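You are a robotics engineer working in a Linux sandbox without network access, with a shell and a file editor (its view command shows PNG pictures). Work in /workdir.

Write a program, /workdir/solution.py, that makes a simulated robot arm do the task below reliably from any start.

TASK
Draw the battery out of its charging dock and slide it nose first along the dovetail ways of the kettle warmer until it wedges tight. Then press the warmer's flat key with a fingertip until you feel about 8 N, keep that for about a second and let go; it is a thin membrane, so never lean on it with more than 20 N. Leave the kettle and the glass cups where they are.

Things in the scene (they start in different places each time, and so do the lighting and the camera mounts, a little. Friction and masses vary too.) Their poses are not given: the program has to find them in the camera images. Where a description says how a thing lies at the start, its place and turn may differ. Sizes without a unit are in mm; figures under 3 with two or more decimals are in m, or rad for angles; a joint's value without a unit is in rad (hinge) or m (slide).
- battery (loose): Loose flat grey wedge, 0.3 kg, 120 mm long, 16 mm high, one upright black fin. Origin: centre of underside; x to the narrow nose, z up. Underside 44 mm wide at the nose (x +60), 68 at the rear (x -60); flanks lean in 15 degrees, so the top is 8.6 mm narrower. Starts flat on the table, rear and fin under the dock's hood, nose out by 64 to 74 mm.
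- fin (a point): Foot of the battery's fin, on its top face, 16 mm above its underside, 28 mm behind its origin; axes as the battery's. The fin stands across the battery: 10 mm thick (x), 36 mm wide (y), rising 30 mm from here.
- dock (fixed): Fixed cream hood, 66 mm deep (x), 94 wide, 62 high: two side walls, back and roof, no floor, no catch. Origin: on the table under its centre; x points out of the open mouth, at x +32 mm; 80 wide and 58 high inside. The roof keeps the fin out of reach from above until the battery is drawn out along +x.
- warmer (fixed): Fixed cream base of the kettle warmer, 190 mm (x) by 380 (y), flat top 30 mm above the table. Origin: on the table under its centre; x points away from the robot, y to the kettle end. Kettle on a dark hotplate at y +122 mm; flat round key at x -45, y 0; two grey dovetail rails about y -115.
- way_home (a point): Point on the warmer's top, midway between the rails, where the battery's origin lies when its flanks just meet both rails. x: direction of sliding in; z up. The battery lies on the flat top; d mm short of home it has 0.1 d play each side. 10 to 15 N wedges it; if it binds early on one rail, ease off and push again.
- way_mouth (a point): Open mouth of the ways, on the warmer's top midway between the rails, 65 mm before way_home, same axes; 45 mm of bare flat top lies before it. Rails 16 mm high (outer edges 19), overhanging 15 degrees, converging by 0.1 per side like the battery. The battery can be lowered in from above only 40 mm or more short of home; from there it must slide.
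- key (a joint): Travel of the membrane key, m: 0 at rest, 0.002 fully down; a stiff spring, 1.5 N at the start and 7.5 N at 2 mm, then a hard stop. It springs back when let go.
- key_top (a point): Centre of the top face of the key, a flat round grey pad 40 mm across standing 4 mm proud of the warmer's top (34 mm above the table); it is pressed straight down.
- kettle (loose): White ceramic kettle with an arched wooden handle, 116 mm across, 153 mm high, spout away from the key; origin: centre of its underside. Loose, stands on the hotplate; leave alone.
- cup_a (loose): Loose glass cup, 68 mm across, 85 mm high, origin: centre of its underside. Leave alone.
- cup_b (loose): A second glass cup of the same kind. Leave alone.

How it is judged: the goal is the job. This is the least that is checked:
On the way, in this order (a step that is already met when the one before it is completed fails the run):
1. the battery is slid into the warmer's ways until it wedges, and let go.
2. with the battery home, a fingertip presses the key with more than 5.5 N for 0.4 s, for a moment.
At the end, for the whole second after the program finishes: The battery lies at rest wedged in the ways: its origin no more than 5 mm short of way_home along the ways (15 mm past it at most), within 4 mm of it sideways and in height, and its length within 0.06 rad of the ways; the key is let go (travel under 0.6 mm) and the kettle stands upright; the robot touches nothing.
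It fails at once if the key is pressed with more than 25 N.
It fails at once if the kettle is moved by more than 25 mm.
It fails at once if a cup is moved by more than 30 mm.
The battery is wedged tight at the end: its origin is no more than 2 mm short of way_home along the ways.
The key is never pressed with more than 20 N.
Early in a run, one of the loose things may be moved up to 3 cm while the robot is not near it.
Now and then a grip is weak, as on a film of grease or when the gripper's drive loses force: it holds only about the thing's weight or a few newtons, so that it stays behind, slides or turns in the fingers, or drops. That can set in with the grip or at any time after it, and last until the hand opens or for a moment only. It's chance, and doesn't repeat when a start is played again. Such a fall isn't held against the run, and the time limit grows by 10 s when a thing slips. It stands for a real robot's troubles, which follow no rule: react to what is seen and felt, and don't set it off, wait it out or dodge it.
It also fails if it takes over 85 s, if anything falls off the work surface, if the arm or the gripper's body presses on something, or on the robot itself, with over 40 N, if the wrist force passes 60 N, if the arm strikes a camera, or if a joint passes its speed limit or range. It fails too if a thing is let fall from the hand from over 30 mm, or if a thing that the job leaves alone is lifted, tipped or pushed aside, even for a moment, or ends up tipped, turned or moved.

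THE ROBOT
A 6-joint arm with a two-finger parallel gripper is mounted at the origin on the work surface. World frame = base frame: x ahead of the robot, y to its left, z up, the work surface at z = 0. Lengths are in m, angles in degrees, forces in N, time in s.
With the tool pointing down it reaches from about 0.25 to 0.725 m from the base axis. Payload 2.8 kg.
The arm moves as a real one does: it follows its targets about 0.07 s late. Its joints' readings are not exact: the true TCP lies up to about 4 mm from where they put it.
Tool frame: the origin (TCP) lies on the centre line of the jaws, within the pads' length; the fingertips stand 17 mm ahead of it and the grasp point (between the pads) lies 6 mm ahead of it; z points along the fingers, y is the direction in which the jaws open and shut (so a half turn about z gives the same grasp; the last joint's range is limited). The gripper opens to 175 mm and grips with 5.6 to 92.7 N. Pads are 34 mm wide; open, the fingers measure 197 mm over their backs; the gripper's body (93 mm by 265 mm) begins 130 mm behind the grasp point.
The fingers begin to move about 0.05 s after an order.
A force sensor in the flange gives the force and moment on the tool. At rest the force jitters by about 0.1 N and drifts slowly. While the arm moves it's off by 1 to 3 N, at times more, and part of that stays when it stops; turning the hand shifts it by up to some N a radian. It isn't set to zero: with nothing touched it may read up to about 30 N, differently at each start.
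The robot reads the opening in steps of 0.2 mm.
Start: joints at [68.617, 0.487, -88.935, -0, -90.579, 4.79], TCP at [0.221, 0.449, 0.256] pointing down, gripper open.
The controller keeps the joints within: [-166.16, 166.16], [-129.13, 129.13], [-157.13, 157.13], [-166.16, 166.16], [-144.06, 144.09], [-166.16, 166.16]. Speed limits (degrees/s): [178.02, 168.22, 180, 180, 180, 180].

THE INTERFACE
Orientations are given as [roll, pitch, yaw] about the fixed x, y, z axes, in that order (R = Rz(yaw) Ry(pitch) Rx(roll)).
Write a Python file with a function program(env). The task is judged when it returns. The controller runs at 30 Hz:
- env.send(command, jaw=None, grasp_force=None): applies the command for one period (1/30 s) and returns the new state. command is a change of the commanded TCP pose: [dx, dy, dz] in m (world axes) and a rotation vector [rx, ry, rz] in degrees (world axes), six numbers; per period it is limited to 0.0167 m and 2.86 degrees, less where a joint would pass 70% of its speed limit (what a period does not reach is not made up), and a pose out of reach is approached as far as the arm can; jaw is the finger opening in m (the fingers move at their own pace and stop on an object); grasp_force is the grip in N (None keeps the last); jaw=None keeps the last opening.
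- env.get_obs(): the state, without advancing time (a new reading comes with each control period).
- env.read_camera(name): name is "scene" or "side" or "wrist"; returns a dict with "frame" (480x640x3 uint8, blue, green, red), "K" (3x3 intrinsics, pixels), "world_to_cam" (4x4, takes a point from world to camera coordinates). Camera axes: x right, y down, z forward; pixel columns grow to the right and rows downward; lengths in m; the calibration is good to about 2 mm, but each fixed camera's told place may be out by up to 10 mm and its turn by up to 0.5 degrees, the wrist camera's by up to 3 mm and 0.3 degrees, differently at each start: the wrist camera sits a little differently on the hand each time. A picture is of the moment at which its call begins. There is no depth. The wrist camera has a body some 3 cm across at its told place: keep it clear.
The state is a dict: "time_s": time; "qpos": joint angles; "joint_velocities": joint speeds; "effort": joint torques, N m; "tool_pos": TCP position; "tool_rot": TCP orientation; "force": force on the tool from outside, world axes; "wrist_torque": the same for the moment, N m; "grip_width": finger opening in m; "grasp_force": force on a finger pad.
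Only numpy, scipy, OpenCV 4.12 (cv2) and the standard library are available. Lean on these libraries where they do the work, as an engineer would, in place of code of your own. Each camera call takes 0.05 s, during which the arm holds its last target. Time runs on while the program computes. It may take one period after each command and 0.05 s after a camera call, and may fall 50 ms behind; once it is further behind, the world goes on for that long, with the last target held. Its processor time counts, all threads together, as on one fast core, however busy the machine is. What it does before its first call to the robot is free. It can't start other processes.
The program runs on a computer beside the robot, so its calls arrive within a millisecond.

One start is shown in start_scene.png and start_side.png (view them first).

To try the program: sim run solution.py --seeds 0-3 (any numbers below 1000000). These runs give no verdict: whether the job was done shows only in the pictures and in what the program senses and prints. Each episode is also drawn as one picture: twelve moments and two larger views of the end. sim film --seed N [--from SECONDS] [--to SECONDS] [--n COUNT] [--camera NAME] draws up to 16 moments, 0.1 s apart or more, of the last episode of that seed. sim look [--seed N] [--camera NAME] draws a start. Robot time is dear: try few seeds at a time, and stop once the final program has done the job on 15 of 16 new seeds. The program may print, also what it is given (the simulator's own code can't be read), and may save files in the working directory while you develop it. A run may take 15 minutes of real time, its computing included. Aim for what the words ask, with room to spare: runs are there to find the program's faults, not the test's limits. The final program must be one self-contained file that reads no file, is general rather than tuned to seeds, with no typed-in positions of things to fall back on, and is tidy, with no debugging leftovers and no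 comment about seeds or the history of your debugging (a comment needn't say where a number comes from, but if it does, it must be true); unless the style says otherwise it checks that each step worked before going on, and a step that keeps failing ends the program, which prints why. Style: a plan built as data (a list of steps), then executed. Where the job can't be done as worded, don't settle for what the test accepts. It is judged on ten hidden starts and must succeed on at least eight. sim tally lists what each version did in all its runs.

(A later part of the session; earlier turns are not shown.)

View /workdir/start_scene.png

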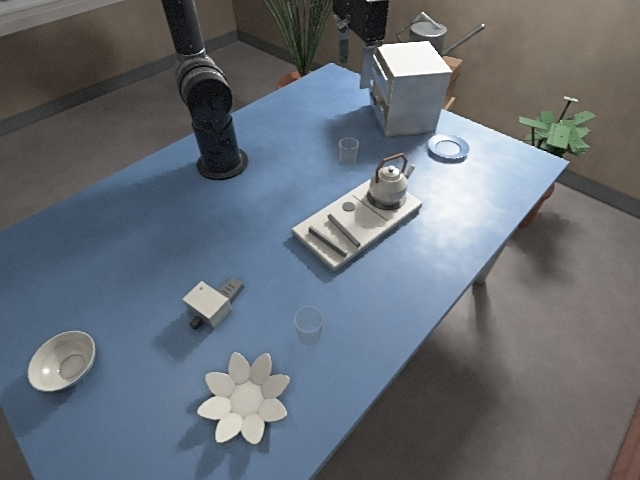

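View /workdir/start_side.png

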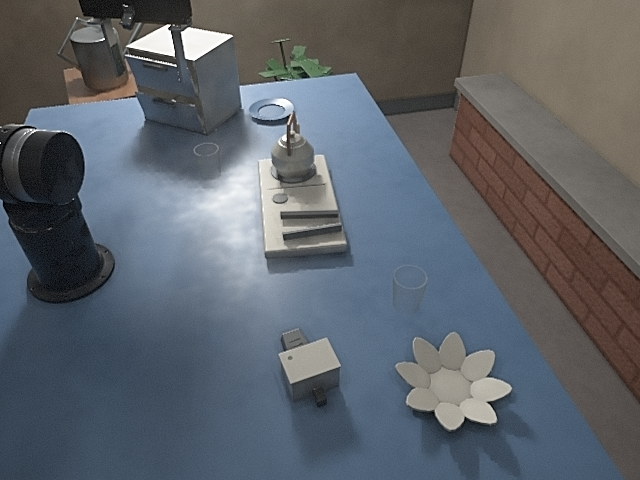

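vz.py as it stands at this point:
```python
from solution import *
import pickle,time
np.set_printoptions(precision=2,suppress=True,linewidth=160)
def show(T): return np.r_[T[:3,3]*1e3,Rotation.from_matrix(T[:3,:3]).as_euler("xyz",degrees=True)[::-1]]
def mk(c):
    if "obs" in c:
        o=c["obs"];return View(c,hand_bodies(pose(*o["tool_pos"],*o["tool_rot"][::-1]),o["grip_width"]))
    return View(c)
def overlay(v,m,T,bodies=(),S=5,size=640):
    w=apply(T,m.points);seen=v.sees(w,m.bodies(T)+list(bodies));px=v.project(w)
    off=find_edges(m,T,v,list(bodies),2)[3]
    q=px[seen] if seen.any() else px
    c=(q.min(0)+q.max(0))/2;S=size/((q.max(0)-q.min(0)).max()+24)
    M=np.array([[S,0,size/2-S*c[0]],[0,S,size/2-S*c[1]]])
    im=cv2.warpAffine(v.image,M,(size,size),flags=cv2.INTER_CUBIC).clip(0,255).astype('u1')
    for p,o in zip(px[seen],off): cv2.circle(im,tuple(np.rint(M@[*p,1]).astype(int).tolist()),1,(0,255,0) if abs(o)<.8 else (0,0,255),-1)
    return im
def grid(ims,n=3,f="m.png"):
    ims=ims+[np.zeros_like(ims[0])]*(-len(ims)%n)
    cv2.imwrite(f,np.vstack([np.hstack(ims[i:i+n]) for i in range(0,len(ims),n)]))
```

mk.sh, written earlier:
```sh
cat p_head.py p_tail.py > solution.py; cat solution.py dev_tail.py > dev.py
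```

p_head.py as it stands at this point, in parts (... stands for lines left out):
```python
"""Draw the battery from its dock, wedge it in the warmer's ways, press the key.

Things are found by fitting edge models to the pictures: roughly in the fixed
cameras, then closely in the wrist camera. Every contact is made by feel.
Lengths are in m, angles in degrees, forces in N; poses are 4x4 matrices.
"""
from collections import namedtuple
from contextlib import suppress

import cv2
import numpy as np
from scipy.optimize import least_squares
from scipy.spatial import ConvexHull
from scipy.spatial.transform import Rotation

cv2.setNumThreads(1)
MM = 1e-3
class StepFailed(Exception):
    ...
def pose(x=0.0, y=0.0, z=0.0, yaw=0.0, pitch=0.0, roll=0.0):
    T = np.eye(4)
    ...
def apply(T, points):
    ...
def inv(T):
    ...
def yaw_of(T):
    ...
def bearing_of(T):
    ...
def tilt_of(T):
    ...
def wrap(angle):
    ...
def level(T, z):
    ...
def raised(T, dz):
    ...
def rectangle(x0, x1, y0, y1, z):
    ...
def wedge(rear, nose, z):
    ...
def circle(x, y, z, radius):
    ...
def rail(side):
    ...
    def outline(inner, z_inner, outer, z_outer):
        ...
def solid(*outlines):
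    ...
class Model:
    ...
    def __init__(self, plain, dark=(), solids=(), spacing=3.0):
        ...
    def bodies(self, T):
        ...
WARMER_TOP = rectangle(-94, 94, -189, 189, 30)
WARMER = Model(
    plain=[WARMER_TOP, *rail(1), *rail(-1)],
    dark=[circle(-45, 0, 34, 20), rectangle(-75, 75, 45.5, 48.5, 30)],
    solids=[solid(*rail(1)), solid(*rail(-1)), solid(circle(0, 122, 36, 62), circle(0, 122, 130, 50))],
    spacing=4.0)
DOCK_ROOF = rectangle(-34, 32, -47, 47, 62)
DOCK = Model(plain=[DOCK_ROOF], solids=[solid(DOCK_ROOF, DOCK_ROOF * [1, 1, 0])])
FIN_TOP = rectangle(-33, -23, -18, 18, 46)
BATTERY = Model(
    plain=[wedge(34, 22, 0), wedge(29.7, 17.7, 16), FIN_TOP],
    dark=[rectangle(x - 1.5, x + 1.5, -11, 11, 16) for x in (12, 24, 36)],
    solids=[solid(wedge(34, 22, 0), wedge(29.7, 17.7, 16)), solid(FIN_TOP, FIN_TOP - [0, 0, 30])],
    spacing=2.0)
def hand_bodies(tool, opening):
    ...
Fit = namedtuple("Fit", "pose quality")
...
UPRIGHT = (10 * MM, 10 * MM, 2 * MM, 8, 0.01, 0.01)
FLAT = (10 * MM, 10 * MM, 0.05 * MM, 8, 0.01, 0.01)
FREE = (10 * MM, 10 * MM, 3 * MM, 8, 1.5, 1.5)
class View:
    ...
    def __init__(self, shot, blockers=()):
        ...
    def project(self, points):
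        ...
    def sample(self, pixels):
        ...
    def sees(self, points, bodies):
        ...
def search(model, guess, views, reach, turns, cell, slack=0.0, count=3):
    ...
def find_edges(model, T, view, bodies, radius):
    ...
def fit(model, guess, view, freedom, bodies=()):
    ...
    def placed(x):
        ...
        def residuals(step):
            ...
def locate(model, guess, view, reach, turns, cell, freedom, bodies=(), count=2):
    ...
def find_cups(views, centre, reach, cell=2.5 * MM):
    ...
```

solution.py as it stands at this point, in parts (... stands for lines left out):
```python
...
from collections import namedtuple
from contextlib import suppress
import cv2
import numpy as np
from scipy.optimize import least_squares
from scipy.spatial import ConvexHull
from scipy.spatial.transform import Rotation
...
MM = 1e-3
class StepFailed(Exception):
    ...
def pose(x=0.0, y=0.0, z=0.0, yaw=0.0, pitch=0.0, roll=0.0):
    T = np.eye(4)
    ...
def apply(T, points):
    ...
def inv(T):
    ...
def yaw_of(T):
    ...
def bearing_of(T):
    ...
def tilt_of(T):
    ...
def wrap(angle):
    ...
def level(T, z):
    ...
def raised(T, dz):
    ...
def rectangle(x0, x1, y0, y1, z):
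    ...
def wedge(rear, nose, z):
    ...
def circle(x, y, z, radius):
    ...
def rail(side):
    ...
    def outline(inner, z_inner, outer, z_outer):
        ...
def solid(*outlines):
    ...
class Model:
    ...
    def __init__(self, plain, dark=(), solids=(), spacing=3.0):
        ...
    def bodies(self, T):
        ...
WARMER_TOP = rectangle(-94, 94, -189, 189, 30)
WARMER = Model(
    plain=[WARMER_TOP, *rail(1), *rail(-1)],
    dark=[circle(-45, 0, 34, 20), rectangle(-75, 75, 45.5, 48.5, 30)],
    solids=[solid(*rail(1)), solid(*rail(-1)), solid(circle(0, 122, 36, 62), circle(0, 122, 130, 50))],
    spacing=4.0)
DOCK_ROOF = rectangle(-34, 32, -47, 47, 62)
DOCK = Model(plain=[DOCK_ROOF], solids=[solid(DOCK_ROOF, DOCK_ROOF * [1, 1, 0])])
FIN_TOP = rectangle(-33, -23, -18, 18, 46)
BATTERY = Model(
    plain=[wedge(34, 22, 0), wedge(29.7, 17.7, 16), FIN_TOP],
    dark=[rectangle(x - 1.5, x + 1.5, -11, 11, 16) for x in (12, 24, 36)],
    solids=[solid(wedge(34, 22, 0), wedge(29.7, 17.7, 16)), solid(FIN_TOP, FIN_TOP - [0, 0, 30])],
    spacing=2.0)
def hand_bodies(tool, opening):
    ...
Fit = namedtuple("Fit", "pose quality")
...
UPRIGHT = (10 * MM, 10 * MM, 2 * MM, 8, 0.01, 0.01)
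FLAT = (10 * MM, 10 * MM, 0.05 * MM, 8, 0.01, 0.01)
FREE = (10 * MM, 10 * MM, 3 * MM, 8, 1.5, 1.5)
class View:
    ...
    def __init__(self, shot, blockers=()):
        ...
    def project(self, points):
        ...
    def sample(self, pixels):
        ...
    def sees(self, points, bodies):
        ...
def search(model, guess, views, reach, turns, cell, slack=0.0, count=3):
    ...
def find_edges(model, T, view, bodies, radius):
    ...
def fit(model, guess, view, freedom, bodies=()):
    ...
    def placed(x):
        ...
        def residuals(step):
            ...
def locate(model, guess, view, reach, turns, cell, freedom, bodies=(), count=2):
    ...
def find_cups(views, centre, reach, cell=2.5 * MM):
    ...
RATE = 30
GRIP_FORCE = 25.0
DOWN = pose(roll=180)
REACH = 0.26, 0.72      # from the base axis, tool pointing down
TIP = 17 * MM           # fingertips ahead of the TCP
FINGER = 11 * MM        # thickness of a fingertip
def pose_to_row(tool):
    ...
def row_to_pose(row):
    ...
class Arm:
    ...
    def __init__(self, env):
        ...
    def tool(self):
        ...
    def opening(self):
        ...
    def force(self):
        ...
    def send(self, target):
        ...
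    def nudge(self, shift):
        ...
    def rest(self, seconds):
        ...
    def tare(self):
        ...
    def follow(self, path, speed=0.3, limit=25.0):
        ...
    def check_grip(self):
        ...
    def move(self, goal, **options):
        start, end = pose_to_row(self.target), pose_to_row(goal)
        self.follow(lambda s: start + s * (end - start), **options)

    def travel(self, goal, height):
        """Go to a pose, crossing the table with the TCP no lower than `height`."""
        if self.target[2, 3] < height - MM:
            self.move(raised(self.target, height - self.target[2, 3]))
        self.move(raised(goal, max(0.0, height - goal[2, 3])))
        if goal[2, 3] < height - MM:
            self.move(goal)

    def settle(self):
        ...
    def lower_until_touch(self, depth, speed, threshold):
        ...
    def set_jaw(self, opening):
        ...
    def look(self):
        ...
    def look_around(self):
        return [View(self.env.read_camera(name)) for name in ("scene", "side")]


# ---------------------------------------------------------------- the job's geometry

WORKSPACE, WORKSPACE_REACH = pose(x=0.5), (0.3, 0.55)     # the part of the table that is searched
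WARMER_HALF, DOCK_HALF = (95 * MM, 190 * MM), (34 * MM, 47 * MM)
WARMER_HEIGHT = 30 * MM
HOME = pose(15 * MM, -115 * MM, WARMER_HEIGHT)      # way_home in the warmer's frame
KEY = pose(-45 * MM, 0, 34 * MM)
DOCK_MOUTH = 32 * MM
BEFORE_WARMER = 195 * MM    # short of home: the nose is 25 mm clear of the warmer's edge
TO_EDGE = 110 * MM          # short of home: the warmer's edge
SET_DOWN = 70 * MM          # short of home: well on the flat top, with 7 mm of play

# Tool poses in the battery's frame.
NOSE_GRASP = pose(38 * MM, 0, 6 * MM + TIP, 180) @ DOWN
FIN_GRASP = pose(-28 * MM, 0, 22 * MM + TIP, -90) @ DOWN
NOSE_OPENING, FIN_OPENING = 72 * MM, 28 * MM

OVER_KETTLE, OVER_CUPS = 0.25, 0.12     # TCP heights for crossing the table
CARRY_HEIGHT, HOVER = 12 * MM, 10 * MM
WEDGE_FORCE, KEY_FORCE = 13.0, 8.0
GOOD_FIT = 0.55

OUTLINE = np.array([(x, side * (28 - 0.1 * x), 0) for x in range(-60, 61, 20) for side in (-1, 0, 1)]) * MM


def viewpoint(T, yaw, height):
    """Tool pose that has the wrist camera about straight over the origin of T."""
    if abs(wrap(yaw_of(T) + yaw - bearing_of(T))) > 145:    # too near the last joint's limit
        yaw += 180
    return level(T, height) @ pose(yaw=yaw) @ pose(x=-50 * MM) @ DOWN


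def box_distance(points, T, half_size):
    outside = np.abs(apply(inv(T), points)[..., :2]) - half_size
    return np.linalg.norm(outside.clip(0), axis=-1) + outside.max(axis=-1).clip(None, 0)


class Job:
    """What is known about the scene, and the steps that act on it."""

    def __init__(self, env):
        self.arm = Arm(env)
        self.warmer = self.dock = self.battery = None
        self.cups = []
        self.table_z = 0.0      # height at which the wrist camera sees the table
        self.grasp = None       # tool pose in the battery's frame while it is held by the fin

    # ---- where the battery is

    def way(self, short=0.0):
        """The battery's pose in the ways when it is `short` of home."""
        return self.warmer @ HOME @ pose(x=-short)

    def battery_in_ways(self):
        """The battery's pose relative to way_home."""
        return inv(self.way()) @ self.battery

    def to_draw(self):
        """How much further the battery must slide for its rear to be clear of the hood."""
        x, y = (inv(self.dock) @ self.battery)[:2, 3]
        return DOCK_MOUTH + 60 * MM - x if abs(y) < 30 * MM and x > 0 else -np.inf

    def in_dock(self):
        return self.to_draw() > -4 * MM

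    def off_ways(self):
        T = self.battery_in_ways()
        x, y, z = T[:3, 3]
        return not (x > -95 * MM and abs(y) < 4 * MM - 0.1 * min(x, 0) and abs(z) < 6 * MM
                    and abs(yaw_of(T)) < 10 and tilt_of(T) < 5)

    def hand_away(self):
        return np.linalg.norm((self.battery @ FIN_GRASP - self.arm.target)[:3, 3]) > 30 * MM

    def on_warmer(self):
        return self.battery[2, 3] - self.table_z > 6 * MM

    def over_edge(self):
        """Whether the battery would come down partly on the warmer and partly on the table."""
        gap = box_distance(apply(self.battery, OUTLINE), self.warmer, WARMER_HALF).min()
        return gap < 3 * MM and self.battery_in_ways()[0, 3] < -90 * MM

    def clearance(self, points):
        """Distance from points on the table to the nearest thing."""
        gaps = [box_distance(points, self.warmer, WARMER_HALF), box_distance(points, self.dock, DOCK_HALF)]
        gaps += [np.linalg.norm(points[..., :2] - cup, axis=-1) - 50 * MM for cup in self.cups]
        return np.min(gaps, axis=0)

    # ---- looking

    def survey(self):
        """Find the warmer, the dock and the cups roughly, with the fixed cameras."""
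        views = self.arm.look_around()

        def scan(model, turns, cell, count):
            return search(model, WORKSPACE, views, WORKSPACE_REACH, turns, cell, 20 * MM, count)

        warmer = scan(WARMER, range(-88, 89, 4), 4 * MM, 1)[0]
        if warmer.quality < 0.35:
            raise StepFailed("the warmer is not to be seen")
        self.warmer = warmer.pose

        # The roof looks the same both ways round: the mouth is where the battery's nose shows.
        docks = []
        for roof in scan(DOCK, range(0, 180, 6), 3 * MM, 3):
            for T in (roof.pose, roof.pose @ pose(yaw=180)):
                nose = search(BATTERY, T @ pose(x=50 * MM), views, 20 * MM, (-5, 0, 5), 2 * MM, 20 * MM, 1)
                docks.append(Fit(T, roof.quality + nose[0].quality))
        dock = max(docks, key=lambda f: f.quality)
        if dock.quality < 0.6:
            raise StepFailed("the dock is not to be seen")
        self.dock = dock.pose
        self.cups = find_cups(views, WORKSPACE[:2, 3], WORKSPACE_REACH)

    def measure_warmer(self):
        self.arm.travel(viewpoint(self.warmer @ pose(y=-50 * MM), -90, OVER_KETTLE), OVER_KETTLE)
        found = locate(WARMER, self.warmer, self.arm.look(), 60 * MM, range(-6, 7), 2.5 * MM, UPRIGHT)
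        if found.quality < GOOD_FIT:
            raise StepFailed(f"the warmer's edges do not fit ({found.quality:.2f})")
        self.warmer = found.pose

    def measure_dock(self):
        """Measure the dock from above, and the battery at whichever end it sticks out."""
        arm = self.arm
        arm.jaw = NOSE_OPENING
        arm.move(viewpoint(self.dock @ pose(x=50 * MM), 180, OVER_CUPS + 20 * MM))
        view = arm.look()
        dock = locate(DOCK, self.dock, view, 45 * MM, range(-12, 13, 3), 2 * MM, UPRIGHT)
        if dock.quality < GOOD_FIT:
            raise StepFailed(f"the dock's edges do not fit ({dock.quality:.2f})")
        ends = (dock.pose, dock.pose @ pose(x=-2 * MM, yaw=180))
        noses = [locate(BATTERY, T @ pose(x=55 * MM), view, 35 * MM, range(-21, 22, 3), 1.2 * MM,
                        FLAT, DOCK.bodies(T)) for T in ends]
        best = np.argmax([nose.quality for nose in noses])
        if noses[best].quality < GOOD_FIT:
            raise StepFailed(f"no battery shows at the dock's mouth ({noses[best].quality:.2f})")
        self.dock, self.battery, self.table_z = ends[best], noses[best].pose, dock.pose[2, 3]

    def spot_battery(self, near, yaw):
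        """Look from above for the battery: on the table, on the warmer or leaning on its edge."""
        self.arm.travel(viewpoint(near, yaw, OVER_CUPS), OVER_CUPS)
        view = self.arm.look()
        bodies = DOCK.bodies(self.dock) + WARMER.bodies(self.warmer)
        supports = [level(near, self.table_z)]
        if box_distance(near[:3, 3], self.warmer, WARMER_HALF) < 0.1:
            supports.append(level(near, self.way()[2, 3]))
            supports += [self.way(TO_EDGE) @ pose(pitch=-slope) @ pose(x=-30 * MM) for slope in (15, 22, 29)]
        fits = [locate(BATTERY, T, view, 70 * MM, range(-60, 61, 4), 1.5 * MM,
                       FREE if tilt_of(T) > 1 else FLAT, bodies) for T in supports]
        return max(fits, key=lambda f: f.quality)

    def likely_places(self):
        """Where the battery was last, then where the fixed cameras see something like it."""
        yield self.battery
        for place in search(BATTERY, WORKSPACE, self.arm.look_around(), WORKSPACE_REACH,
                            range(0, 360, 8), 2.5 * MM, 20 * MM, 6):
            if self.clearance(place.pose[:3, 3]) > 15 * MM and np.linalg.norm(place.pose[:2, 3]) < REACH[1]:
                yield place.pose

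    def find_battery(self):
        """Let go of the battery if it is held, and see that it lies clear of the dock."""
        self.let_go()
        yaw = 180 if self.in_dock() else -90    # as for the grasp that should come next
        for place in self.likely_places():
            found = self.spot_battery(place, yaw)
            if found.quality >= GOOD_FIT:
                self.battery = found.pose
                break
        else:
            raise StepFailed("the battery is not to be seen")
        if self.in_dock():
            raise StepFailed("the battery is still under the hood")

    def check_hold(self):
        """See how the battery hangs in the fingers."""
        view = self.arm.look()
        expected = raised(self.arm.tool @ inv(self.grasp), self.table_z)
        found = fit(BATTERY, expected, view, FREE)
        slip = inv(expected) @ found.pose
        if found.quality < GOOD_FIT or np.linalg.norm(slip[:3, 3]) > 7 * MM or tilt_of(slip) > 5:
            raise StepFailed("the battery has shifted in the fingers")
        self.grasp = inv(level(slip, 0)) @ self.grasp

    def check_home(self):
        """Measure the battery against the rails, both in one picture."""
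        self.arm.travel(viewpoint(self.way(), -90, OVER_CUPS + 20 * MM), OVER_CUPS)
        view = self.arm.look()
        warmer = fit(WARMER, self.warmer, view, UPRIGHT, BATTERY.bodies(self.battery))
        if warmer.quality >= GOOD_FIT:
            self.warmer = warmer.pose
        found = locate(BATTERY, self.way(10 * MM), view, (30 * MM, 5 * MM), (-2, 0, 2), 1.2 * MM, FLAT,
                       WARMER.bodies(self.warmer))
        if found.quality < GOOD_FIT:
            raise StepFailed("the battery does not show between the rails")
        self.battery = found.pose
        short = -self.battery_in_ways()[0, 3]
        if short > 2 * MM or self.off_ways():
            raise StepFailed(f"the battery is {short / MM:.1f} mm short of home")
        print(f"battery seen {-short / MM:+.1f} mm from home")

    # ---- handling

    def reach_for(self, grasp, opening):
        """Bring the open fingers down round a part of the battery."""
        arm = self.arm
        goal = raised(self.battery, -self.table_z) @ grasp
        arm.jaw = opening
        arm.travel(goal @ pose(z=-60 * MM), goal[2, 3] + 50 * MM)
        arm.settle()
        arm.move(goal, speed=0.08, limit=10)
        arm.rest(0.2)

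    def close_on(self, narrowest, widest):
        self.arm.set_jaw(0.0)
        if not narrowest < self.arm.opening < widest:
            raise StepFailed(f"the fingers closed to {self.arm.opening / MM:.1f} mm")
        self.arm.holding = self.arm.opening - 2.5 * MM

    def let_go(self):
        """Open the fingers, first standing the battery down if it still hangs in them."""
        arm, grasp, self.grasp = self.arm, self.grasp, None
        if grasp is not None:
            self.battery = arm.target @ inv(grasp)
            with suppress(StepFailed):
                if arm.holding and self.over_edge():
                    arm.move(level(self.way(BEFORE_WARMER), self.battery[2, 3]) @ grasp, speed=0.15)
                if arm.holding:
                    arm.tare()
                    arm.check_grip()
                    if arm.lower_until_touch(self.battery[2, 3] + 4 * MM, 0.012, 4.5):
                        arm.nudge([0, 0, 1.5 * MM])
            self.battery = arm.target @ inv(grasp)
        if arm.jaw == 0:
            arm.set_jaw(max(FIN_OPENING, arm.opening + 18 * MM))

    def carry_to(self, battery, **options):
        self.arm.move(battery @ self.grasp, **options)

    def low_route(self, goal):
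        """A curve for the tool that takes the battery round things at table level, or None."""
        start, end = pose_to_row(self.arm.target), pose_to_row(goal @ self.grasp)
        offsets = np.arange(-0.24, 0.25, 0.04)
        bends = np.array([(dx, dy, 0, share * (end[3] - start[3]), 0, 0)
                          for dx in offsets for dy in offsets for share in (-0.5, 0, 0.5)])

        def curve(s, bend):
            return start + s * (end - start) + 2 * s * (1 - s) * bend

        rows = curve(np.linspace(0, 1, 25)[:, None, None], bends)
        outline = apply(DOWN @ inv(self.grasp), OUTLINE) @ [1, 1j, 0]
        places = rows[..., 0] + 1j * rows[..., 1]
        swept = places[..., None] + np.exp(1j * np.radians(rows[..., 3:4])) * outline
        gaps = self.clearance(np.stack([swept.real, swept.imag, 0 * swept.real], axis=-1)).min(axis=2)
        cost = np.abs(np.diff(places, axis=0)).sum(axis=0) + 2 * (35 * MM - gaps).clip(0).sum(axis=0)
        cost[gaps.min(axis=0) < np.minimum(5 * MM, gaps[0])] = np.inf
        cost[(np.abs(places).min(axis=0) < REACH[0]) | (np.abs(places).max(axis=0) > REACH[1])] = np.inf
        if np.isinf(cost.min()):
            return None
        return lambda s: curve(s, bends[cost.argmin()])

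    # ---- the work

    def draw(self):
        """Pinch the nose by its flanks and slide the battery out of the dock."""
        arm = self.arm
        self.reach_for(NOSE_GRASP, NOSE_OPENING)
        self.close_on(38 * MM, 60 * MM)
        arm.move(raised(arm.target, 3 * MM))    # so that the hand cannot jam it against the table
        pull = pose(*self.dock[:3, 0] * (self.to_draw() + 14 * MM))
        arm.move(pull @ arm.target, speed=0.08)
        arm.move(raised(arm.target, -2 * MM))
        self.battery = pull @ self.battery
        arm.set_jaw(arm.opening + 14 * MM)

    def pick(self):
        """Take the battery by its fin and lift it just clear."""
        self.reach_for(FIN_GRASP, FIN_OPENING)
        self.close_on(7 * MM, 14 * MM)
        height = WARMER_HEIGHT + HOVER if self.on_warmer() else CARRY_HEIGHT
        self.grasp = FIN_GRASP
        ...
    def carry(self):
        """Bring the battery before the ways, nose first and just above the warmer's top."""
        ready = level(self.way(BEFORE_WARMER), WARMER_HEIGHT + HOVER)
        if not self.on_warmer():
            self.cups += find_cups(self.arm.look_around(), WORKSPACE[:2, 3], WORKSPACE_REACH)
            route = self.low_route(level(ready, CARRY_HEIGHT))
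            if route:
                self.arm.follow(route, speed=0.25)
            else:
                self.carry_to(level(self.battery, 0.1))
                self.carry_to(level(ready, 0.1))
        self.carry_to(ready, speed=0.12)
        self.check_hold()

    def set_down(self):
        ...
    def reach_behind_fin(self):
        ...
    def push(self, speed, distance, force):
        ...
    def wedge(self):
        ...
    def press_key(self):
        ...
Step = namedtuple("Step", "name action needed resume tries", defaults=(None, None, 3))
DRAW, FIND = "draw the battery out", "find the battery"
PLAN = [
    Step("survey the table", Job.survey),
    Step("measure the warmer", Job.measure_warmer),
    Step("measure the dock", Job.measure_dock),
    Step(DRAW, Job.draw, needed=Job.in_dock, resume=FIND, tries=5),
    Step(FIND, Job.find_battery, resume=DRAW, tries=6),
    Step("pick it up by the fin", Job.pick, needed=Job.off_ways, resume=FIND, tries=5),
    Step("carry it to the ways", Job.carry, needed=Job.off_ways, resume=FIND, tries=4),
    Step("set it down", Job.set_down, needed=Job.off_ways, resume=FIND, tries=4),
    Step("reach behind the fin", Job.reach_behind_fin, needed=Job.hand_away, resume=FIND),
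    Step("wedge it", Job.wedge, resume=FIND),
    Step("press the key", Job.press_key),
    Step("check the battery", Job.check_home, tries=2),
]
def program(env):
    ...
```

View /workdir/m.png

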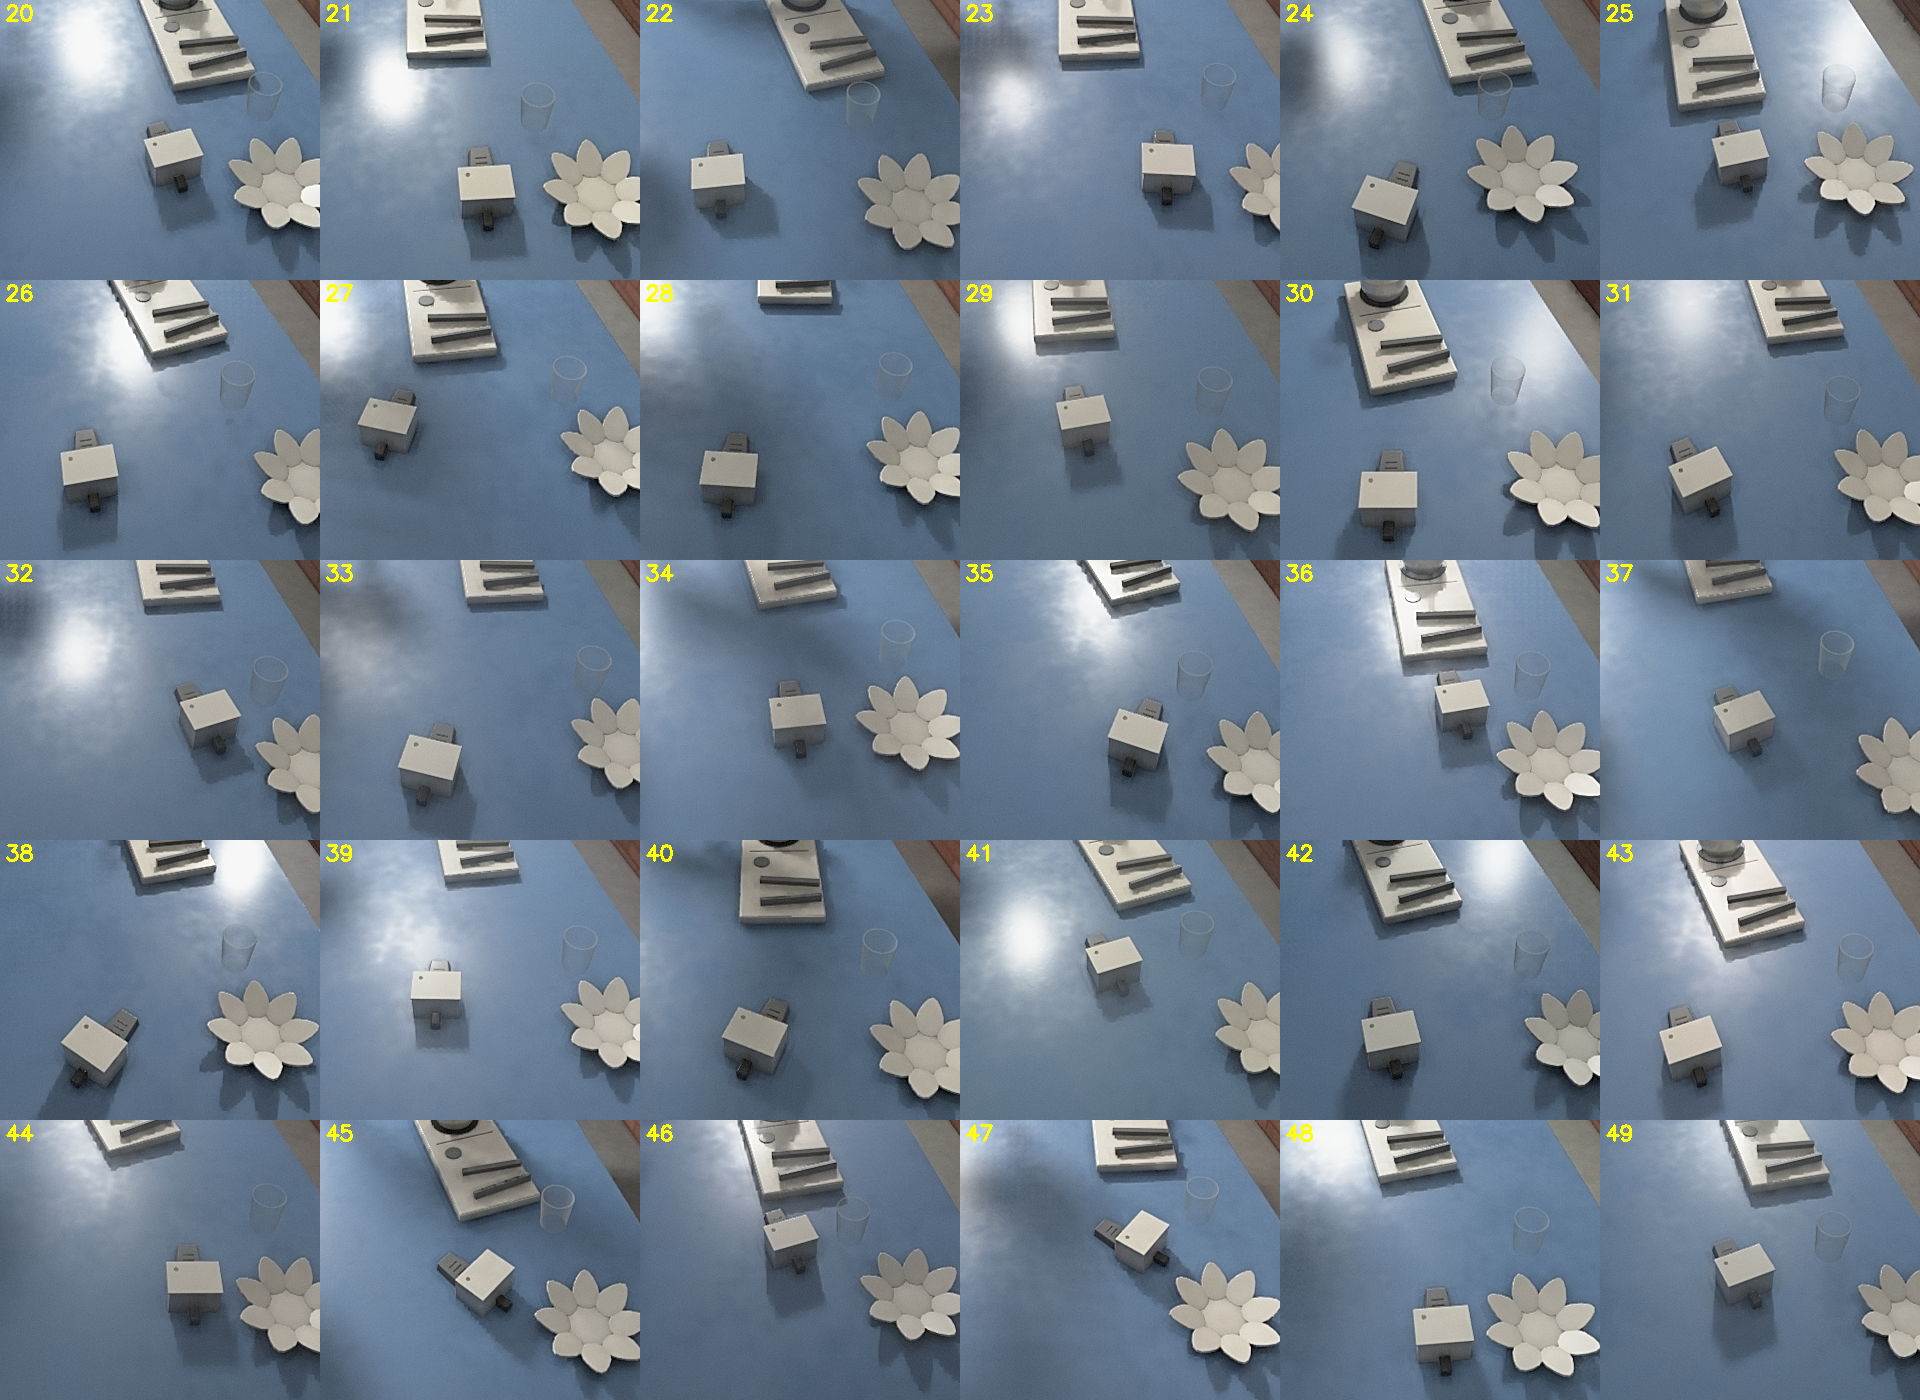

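```bash
cd /workdir; (cat dev.py; cat <<'E'
def _room(j):
    for d in range(0,90,10):
        B=pose(*j.dock[:3,0]*d*MM)@j.battery
        fing=np.array([(x,y,0) for x in(21,55) for y in(-42,42)])*MM
        print(d,"batt",round(j.clearance(apply(B,OUTLINE[-6:])).min()*1e3),"fingers",round(j.clearance(apply(B,fing)).min()*1e3),end=" | ")
    print("to_draw",j.to_draw())
PLAN[3:]=[Step("room",_room)]
E
) > room.py; for s in 25 36 46 35; do sim run room.py --seeds $s | grep -E "batt|log|BATT"; done
```

```text
    0 batt 45 fingers 26 | 10 batt 41 fingers 36 | 20 batt 31 fingers 35 | 30 batt 21 fingers 25 | 40 batt 11 fingers 15 | 50 batt 1 fingers 5 | 60 batt -9 fingers -5 | 70 batt -19 fingers -15 | 80 batt -29 fingers -25 | to_draw 0.05238980404920243
    log 16677 W [508.12   0.78   0.26  -2.34] D [ 499.44 -341.26    1.03   91.37] cups [[730.0, -238.0], [308.0, 350.0], [306.0, 370.0]]
       (3, 'BATTERY') 0.85 [ 497.39 -301.69    1.04   91.64   -0.     -0.  ]
    0 batt 44 fingers 29 | 10 batt 34 fingers 38 | 20 batt 24 fingers 28 | 30 batt 14 fingers 18 | 40 batt 4 fingers 8 | 50 batt -6 fingers -2 | 60 batt -16 fingers -12 | 70 batt -26 fingers -22 | 80 batt -36 fingers -32 | to_draw 0.049505387475103774
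    log 20779 W [578.64  27.44  -1.72  -1.6 ] D [ 564.71 -309.16   -0.31   91.25] cups [[717.0, -268.0], [359.0, 335.0]]
       (3, 'BATTERY') 0.95 [ 562.2  -266.71   -0.3    90.55   -0.     -0.  ]
    0 batt 36 fingers 30 | 10 batt 26 fingers 28 | 20 batt 16 fingers 18 | 30 batt 6 fingers 8 | 40 batt -4 fingers -2 | 50 batt -14 fingers -12 | 60 batt -24 fingers -22 | 70 batt -25 fingers -32 | 80 batt -24 fingers -42 | to_draw 0.04823402339904834
    log 23135 W [568.89  77.43  -0.31   3.52] D [ 518.57 -258.15    1.43  100.87] cups [[649.0, -234.0], [308.0, 371.0]]
       (3, 'BATTERY') 0.88 [ 512.14 -214.82    1.44  101.82   -0.      0.  ]
    0 batt 19 fingers 14 | 10 batt 11 fingers 5 | 20 batt 4 fingers -4 | 30 batt -1 fingers -13 | 40 batt -6 fingers -20 | 50 batt -8 fingers -26 | 60 batt -8 fingers -28 | 70 batt -9 fingers -26 | 80 batt -9 fingers -23 | to_draw 0.045936012049833365
    log 13443 W [653.45 189.48  -1.95  10.99] D [ 556.03 -398.27   -1.63   58.51] cups [[696.0, -297.0], [319.0, 265.0]]
       (3, 'BATTERY') 0.77 [ 580.79 -359.42   -1.62   56.97   -0.     -0.  ]
```

```bash
cd /workdir; python3 - <<'E'
def rep(a,b):
    global s
    assert s.count(a)==1,a
    s=s.replace(a,b)
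def span(a,b,t):
    global s
    i=s.index(a);j=s.index(b,i);s=s[:i]+t+s[j:]
s=open('p_tail.py').read()
span("WARMER_HALF, DOCK_HALF","# Tool poses in",'''WARMER_HEIGHT = 30 * MM
HOME = pose(15 * MM, -115 * MM, WARMER_HEIGHT)      # way_home in the warmer's frame
KEY = pose(-45 * MM, 0, 34 * MM)
DOCK_MOUTH = 32 * MM
BEFORE_WARMER = 195 * MM    # short of home: the nose is 25 mm clear of the warmer's edge
SET_DOWN = 70 * MM          # short of home: well on the flat top, with 7 mm of play

# Things to steer round, each in the frame of the fixture it belongs to.
Box = namedtuple("Box", "place half_size top")
DOCK_BOX = Box(pose(), (34 * MM, 47 * MM), 62 * MM)
BASE_BOX = Box(pose(), (95 * MM, 190 * MM), WARMER_HEIGHT)
WARMER_BOXES = [BASE_BOX, Box(pose(y=122 * MM), (70 * MM, 70 * MM), 0.2)] + [
    Box(HOME @ pose(5 * MM, side * 31 * MM, 0, -side * 5.7), (70 * MM, 8 * MM), 49 * MM) for side in (1, -1)]
CUP_KEEP_OUT = 50 * MM      # radius of a cup, plus the doubt about its place

''')
rep("NOSE_GRASP = pose(38 * MM","NOSE_GRASP = pose(28 * MM")
rep("CARRY_HEIGHT, HOVER = 12 * MM, 10 * MM\n","""HOVER = 10 * MM
# Heights of the battery's underside. OVER_BASE still fits under the dock's roof once the fin is out.
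SKIM, CARRY_HEIGHT, OVER_BASE, OVER_RAILS = 3 * MM, 12 * MM, 37 * MM, 57 * MM
""")
rep('''for side in (-1, 0, 1)]) * MM
''','''for side in (-1, 0, 1)]) * MM
NOSE_FINGERS = np.array([(x, y, 0) for x in (11, 45) for y in (-43, 43)]) * MM
''')
span("def box_distance","class Job",'''def box_distance(points, T, box):
    """Distance seen from above, negative inside."""
    outside = np.abs(apply(inv(T @ box.place), points)[..., :2]) - box.half_size
    return np.linalg.norm(outside.clip(0), axis=-1) + outside.max(axis=-1).clip(None, 0)


def exit_routes(start):
    """Ways out of the dock, as (effort, waypoints) for the middle of the battery's rear edge.

    Poses are in the dock's frame. The battery may veer as it comes out. Where there
    is no room ahead it is lifted as soon as the fin is out, and put down to one side.
    """
    (x, y, _), yaw, lying_flat = start[:3, 3], yaw_of(start), tilt_of(start) < 3
    for turn in range(-30, 31, 6):
        end = DOCK_MOUTH + 10 * MM + 34 * MM * abs(np.sin(np.radians(turn)))
        out, effort = pose(end, 0, SKIM, turn), abs(turn - yaw) / 30
        if lying_flat:
            yield effort, [raised(start, SKIM), out, level(out, MM)]
        for fin_gap, height, side in product((4 * MM, 7 * MM, 12 * MM), (OVER_BASE, OVER_RAILS),
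                                             np.arange(-0.2, 0.21, 0.025)):
            share = np.clip((DOCK_MOUTH - 27 * MM + fin_gap - x) / (end - x), 0, 1)
            fin_out = pose(x + share * (end - x), y * (1 - share), SKIM, yaw + share * (turn - yaw))
            aside = pose(end, side, height, turn)
            waypoints = [raised(start, SKIM)] + [fin_out] * int(lying_flat) + [
                level(fin_out, OVER_BASE), level(out, OVER_BASE), level(out, height), aside, level(aside, MM)]
            yield effort + 5 * MM / fin_gap + 30 * height + 5 * abs(side), waypoints


''')
span("    def to_draw","    def off_ways",'''    def in_dock(self):
        """Whether the hood is in the way of taking the battery by its fin."""
        x, y, _ = apply(inv(self.dock) @ self.battery, OUTLINE).T
        lean = DOCK_BOX.top * np.tan(np.radians(tilt_of(self.battery)))
        return np.any((np.abs(y) < 44 * MM) & (x > 0) & (x < DOCK_MOUTH + 4 * MM + lean))

''')
s=s.replace("self.warmer, WARMER_HALF)","self.warmer, BASE_BOX)")
span("    def clearance","    # ---- looking",'''    def clearance(self, points, mind_dock=True):
        """Distance from points to the nearest thing that reaches their height."""
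        boxes = [(self.warmer, box) for box in WARMER_BOXES] + [(self.dock, DOCK_BOX)] * mind_dock
        gaps = [np.where(points[..., 2] > box.top + 4 * MM, 1.0, box_distance(points, T, box))
                for T, box in boxes]
        gaps += [np.linalg.norm(points[..., :2] - cup, axis=-1) - CUP_KEEP_OUT for cup in self.cups]
        return np.min(gaps, axis=0)

''')
rep('''        self.cups = find_cups(views, WORKSPACE[:2, 3], WORKSPACE_REACH)
''','''        self.note_cups(views)

    def note_cups(self, views):
        """Remember every place at which a cup has been seen, as the arm may hide one later."""
        for cup in find_cups(views, WORKSPACE[:2, 3], WORKSPACE_REACH):
            if all(np.linalg.norm(cup - known) > 5 * MM for known in self.cups):
                self.cups.append(cup)
''')
rep("            supports += [self.way(TO_EDGE) @ pose(pitch=-slope) @ pose(x=-30 * MM) for slope in (15, 22, 29)]\n",
'''            x, y = (inv(self.warmer) @ near)[:2, 3]
            front, end = -np.array(BASE_BOX.half_size)
            edge = pose(front, y, WARMER_HEIGHT) if x - front < y - end else pose(x, end, WARMER_HEIGHT, 90)
            supports += [self.warmer @ edge @ pose(pitch=-slope) @ pose(x=-30 * MM) for slope in (15, 22, 29)]
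''')
span("    def low_route","    # ---- the work",'''    def plan_exit(self, battery):
        """Waypoints for the battery out of the dock: the least effort that keeps clear of things."""
        dock, rear = level(self.dock, 0), pose(x=-60 * MM)
        points, shares = np.vstack([OUTLINE, NOSE_FINGERS]), np.linspace(0, 1, 9)[:, None, None, None]
        least_cost, least_gap, best = np.inf, 0, None
        for effort, route in sorted(exit_routes(inv(dock) @ battery @ rear), key=lambda option: option[0]):
            if effort >= least_cost:
                break
            waypoints = [dock @ T @ inv(rear) for T in route]
            placed = np.array([apply(T, points) for T in waypoints])
            swept = placed[:-1] + shares * np.diff(placed, axis=0)
            gaps = self.clearance(swept, mind_dock=False).min(axis=(0, 2))
            cost = effort + (((10 * MM - gaps).clip(0) / (3 * MM)) ** 2).sum()
            if cost < least_cost and all(REACH[0] < np.linalg.norm(T[:2, 3]) < REACH[1] for T in waypoints):
                least_cost, least_gap, best = cost, gaps.min(), waypoints
        if best is None or least_gap < -10 * MM:
            raise StepFailed("there is no room to draw the battery out")
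        return [T for T, before in zip(best, [battery] + best) if not np.allclose(T, before, atol=1e-4)]

    def plan_carry(self, goal):
        """A curve for the tool that takes the battery round things at the goal's height, or None."""
        start, end = pose_to_row(self.arm.target), pose_to_row(goal @ self.grasp)
        start[2] = end[2]
        offsets = np.arange(-0.24, 0.25, 0.04)
        bends = np.array([(dx, dy, 0, share * (end[3] - start[3]), 0, 0)
                          for dx in offsets for dy in offsets for share in (-0.5, 0, 0.5)])

        def curve(s, bend):
            return start + s * (end - start) + 2 * s * (1 - s) * bend

        rows = curve(np.linspace(0, 1, 25)[:, None, None], bends)
        outline = apply(DOWN @ inv(self.grasp), OUTLINE) @ [1, 1j, 0]
        places = rows[..., 0] + 1j * rows[..., 1]
        swept = places[..., None] + np.exp(1j * np.radians(rows[..., 3:4])) * outline
        swept = np.stack(np.broadcast_arrays(swept.real, swept.imag, goal[2, 3]), axis=-1)
        gaps = self.clearance(swept).min(axis=2)
        cost = np.abs(np.diff(places, axis=0)).sum(axis=0) + 2 * (35 * MM - gaps).clip(0).sum(axis=0)
        cost[gaps.min(axis=0) < np.minimum(7 * MM, gaps[0])] = np.inf
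        cost[(np.abs(places).min(axis=0) < REACH[0]) | (np.abs(places).max(axis=0) > REACH[1])] = np.inf
        if np.isinf(cost.min()):
            return None
        return lambda s: curve(s, bends[cost.argmin()])

''')
span("    def draw(","    def pick(",'''    def draw(self):
        """Pinch the nose by its flanks and draw the battery out, just off the table so it cannot jam."""
        arm = self.arm
        self.note_cups(arm.look_around())
        waypoints = self.plan_exit(raised(self.battery, -self.table_z))
        self.reach_for(NOSE_GRASP, NOSE_OPENING)
        self.close_on(42 * MM, 62 * MM)
        for waypoint in waypoints:
            arm.move(waypoint @ NOSE_GRASP, speed=0.1)
            self.battery = raised(waypoint, self.table_z)
        arm.set_jaw(arm.opening + 14 * MM)

''')
span("        if not self.on_warmer():\n            self.cups","        self.carry_to(ready, speed",'''        self.note_cups(self.arm.look_around())
        for height in (ready[2, 3],) if self.on_warmer() else (CARRY_HEIGHT, ready[2, 3]):
            route = self.plan_carry(level(ready, height))
            if route:
                self.arm.move(row_to_pose(route(0)), speed=0.12)
                self.arm.follow(route, speed=0.25)
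                break
        else:
            self.carry_to(level(self.battery, OVER_CUPS))
            self.carry_to(level(ready, OVER_CUPS))
''')
rep('''        start, end = pose_to_row(self.target), pose_to_row(goal)
        self.follow(''','''        start, end = pose_to_row(self.target), pose_to_row(goal)
        if not np.allclose(start, end, atol=1e-5):
            self.follow(''')
rep('''        if self.target[2, 3] < height - MM:
            self.move(raised(self.target, height - self.target[2, 3]))
        self.move(raised(goal, max(0.0, height - goal[2, 3])))
        if goal[2, 3] < height - MM:
            self.move(goal)
''','''        for waypoint in (self.target, goal):
            self.move(raised(waypoint, max(0.0, height - waypoint[2, 3])))
        self.move(goal)
''')
rep("# TCP heights for crossing the table","# heights for crossing the table")
open('p_tail.py','w').write(s)
s=open('p_head.py').read()
rep("import suppress\n","import suppress\nfrom itertools import product\n")
open('p_head.py','w').write(s)
E
sh mk.sh
cat > t6.py <<'E'
from vz import *
class E:
    def get_obs(s): return dict(tool_pos=[.5,0,.2],tool_rot=np.array([180,0,0.]),force=np.zeros(3),grip_width=.1)
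C=[((508,1,-2.3),(499.4,-341.3,91.4),(497.4,-301.7,91.6),(730,-238)),((578.6,27.4,-1.6),(564.7,-309.2,91.2),(562.2,-266.7,90.5),(717,-268)),((568.9,77.4,3.5),(518.6,-258.1,100.9),(512.1,-214.8,101.8),(649,-234)),((653,189,11),(556,-398.3,58.5),(580.8,-359.4,57),(696,-297)),((626,184,-10),(537,-355,64),(558.8,-315.8,63),(707,-258))]
P=lambda a:pose(a[0]*MM,a[1]*MM,0,a[2])
for w,d,b,c in C:
    j=Job(E());j.warmer,j.dock,j.battery=P(w),P(d),P(b);j.cups=[np.array(c)*MM]
    t=time.time();W=j.plan_exit(j.battery);print(round(time.time()-t,2),j.in_dock())
    for T in W: print("   ",show(inv(j.dock)@T)[:4],round(j.clearance(apply(T,np.vstack([OUTLINE,NOSE_FINGERS])),False).min()*1e3))
    j.battery=W[-1];j.grasp=FIN_GRASP;j.arm.target=level(W[-1],.012)@FIN_GRASP
    t=time.time();print(j.in_dock(),[j.plan_carry(level(j.way(BEFORE_WARMER),h)) is not None for h in(.012,.04)],time.time()-t)
E
python3 t6.py
```

```text
0.41 True
    [39.64  1.03  3.    0.2 ] 52
    [77.    0.41  3.    0.08] 14
    [77.    0.41 37.    0.08] 48
    [102.   0.  37.  -0.] 23
    [102. 125.  37.  -0.] 55
    [102. 125.   1.  -0.] 11
False [True, True] 0.5722367763519287
0.49 True
    [42.54  1.61  3.   -0.7 ] 44
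    [76.88 -2.7   3.   -3.6 ] 10
    [76.88 -2.7  37.   -3.6 ] 41
    [105.23  -6.27  37.    -6.  ] 12
    [105.23 143.73  37.    -6.  ] 69
    [105.23 143.73   1.    -6.  ] 14
False [True, True] 0.4544374942779541
0.66 True
    [43.75 -1.81  3.    0.9 ] 36
    [69.   -1.02  3.    0.51] 11
    [69.   -1.02 37.    0.51] 43
    [102.   0.  37.   0.] 20
    [102.  75.  37.   0.] 78
    [102.  75.   1.   0.] 26
False [True, True] 0.5240588188171387
0.35 True
    [46.13 -0.82  3.   -1.5 ] 18
    [110.96  30.     3.    30.  ] 17
    [110.96  30.     1.    30.  ] 17
False [True, True] 0.4725759029388428
0.3 True
    [44.79 -2.41  3.   -1.  ] 47
    [102.   0.   3.  -0.] 19
    [102.   0.   1.  -0.] 19
False [True, True] 0.5196635723114014
```

```bash
cd /workdir; sim run dev.py --seeds 35-36 | grep -v "WARMER\|DOCK"; sim run dev.py --seeds 46 | grep -v "WARMER\|DOCK"
```

```text
seed 35: ran (44.72 s, 0.97 s of it while the program computed)
  peaks (forces smoothed over 0.04 s; joint_speed as a share of its limit): {'wrist_N': 13.5, 'joint_speed': 0.45}
  printed:
      0.0 s  survey the table
      0.0 s  measure the warmer
      3.5 s  measure the dock
      6.7 s  draw the battery out
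     11.8 s  find the battery
     14.6 s  pick it up by the fin
     17.9 s  carry it to the ways
     23.6 s  set it down
     27.1 s  wedge it
    battery seen -0.6 mm from home
     35.5 s  press the key
    key held at 7.7 N for 1.0 s
     41.7 s  check the battery
    battery seen -0.5 mm from home
    done
    log 13443 W [653.24 188.29  -2.43  11.  ] D [ 556.03 -398.26   -1.62   58.52] cups [[696.0, -297.0], [319.0, 265.0]]
       (3, 'BATTERY') 0.79 [ 580.78 -359.41   -1.61   56.92   -0.     -0.  ]
       (6, 'BATTERY') 0.95 [ 586.93 -290.08   -1.6    88.93    0.      0.  ]
       (7, 'BATTERY') 0.91 [ 585.07 -290.31    8.97   88.8    -0.71    2.8 ]
       (10, 'BATTERY') 0.9 [499.67  41.51  41.81  11.14  -0.24  -0.08]
       (11, 'BATTERY') 0.91 [689.32  78.27  27.35  11.06  -0.    -0.  ]
       (12, 'BATTERY') 0.91 [689.36  78.36  27.64  11.04  -0.    -0.01]
seed 36: ran (49.42 s, 1.52 s of it while the program computed)
  peaks (forces smoothed over 0.04 s; joint_speed as a share of its limit): {'wrist_N': 13.72, 'joint_speed': 0.48}
  printed:
      0.0 s  survey the table
      0.0 s  measure the warmer
      3.8 s  measure the dock
      5.6 s  draw the battery out
    'draw the battery out' failed: the battery slipped in the fingers
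      9.0 s  find the battery
    'find the battery' failed: the battery is still under the hood
     10.8 s  draw the battery out
     19.1 s  find the battery
     21.9 s  pick it up by the fin
     25.4 s  carry it to the ways
     28.4 s  set it down
     31.9 s  wedge it
    battery seen -0.5 mm from home
     40.3 s  press the key
    key held at 7.8 N for 1.0 s
     46.5 s  check the battery
    battery seen -0.4 mm from home
    done
    log 20779 W [578.27  27.02  -1.38  -1.56] D [ 564.72 -309.15   -0.29   91.25] cups [[717.0, -268.0], [359.0, 335.0], [578.0, 199.0]]
       (3, 'BATTERY') 0.95 [ 562.25 -266.71   -0.27   90.58   -0.     -0.  ]
       (6, 'BATTERY') 0.97 [ 562.44 -277.85   -0.27   90.46   -0.      0.  ]
       (9, 'BATTERY') 0.94 [ 418.88 -207.14   -0.27   85.34   -0.      0.  ]
       (10, 'BATTERY') 0.9 [ 417.24 -207.81    9.73   85.03   -0.95    1.8 ]
       (13, 'BATTERY') 0.93 [396.06 -82.89  42.7   -1.53   0.22  -0.13]
       (14, 'BATTERY') 0.96 [589.69 -88.12  28.63  -1.58  -0.    -0.  ]
       (15, 'BATTERY') 0.94 [589.78 -88.15  28.7   -1.54  -0.    -0.  ]
seed 35 drawn, picture: /workdir/pics/film_25_35.png
seed 36 drawn, picture: /workdir/pics/film_25_36.png
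2 run
seed 46: ran (45.26 s, 1.38 s of it while the program computed)
  peaks (forces smoothed over 0.04 s; joint_speed as a share of its limit): {'wrist_N': 13.56, 'joint_speed': 0.47}
  printed:
      0.0 s  survey the table
      0.0 s  measure the warmer
      3.7 s  measure the dock
      5.6 s  draw the battery out
     12.7 s  find the battery
     15.5 s  pick it up by the fin
     19.1 s  carry it to the ways
     23.9 s  set it down
     27.4 s  wedge it
    battery seen -0.5 mm from home
     36.1 s  press the key
    key held at 7.9 N for 1.0 s
     42.3 s  check the battery
    battery seen -0.5 mm from home
    done
    log 23135 W [568.04  77.01   0.3    3.6 ] D [ 518.57 -258.15    1.42  100.87] cups [[649.0, -234.0], [308.0, 371.0]]
       (3, 'BATTERY') 0.88 [ 512.15 -214.79    1.44  101.82   -0.      0.  ]
       (6, 'BATTERY') 0.77 [ 426.41 -168.54    1.43  100.78   -0.      0.  ]
       (7, 'BATTERY') 0.93 [ 425.75 -167.75   11.72  100.54   -1.76   -0.9 ]
       (10, 'BATTERY') 0.95 [396.65 -48.08  44.4    3.87  -0.14  -1.72]
       (11, 'BATTERY') 0.88 [589.73 -36.65  30.18   3.62  -0.01  -0.  ]
       (12, 'BATTERY') 0.87 [589.75 -36.47  30.39   3.44  -0.01  -0.01]
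seed 46 drawn, picture: /workdir/pics/film_26_46.png
1 run
```

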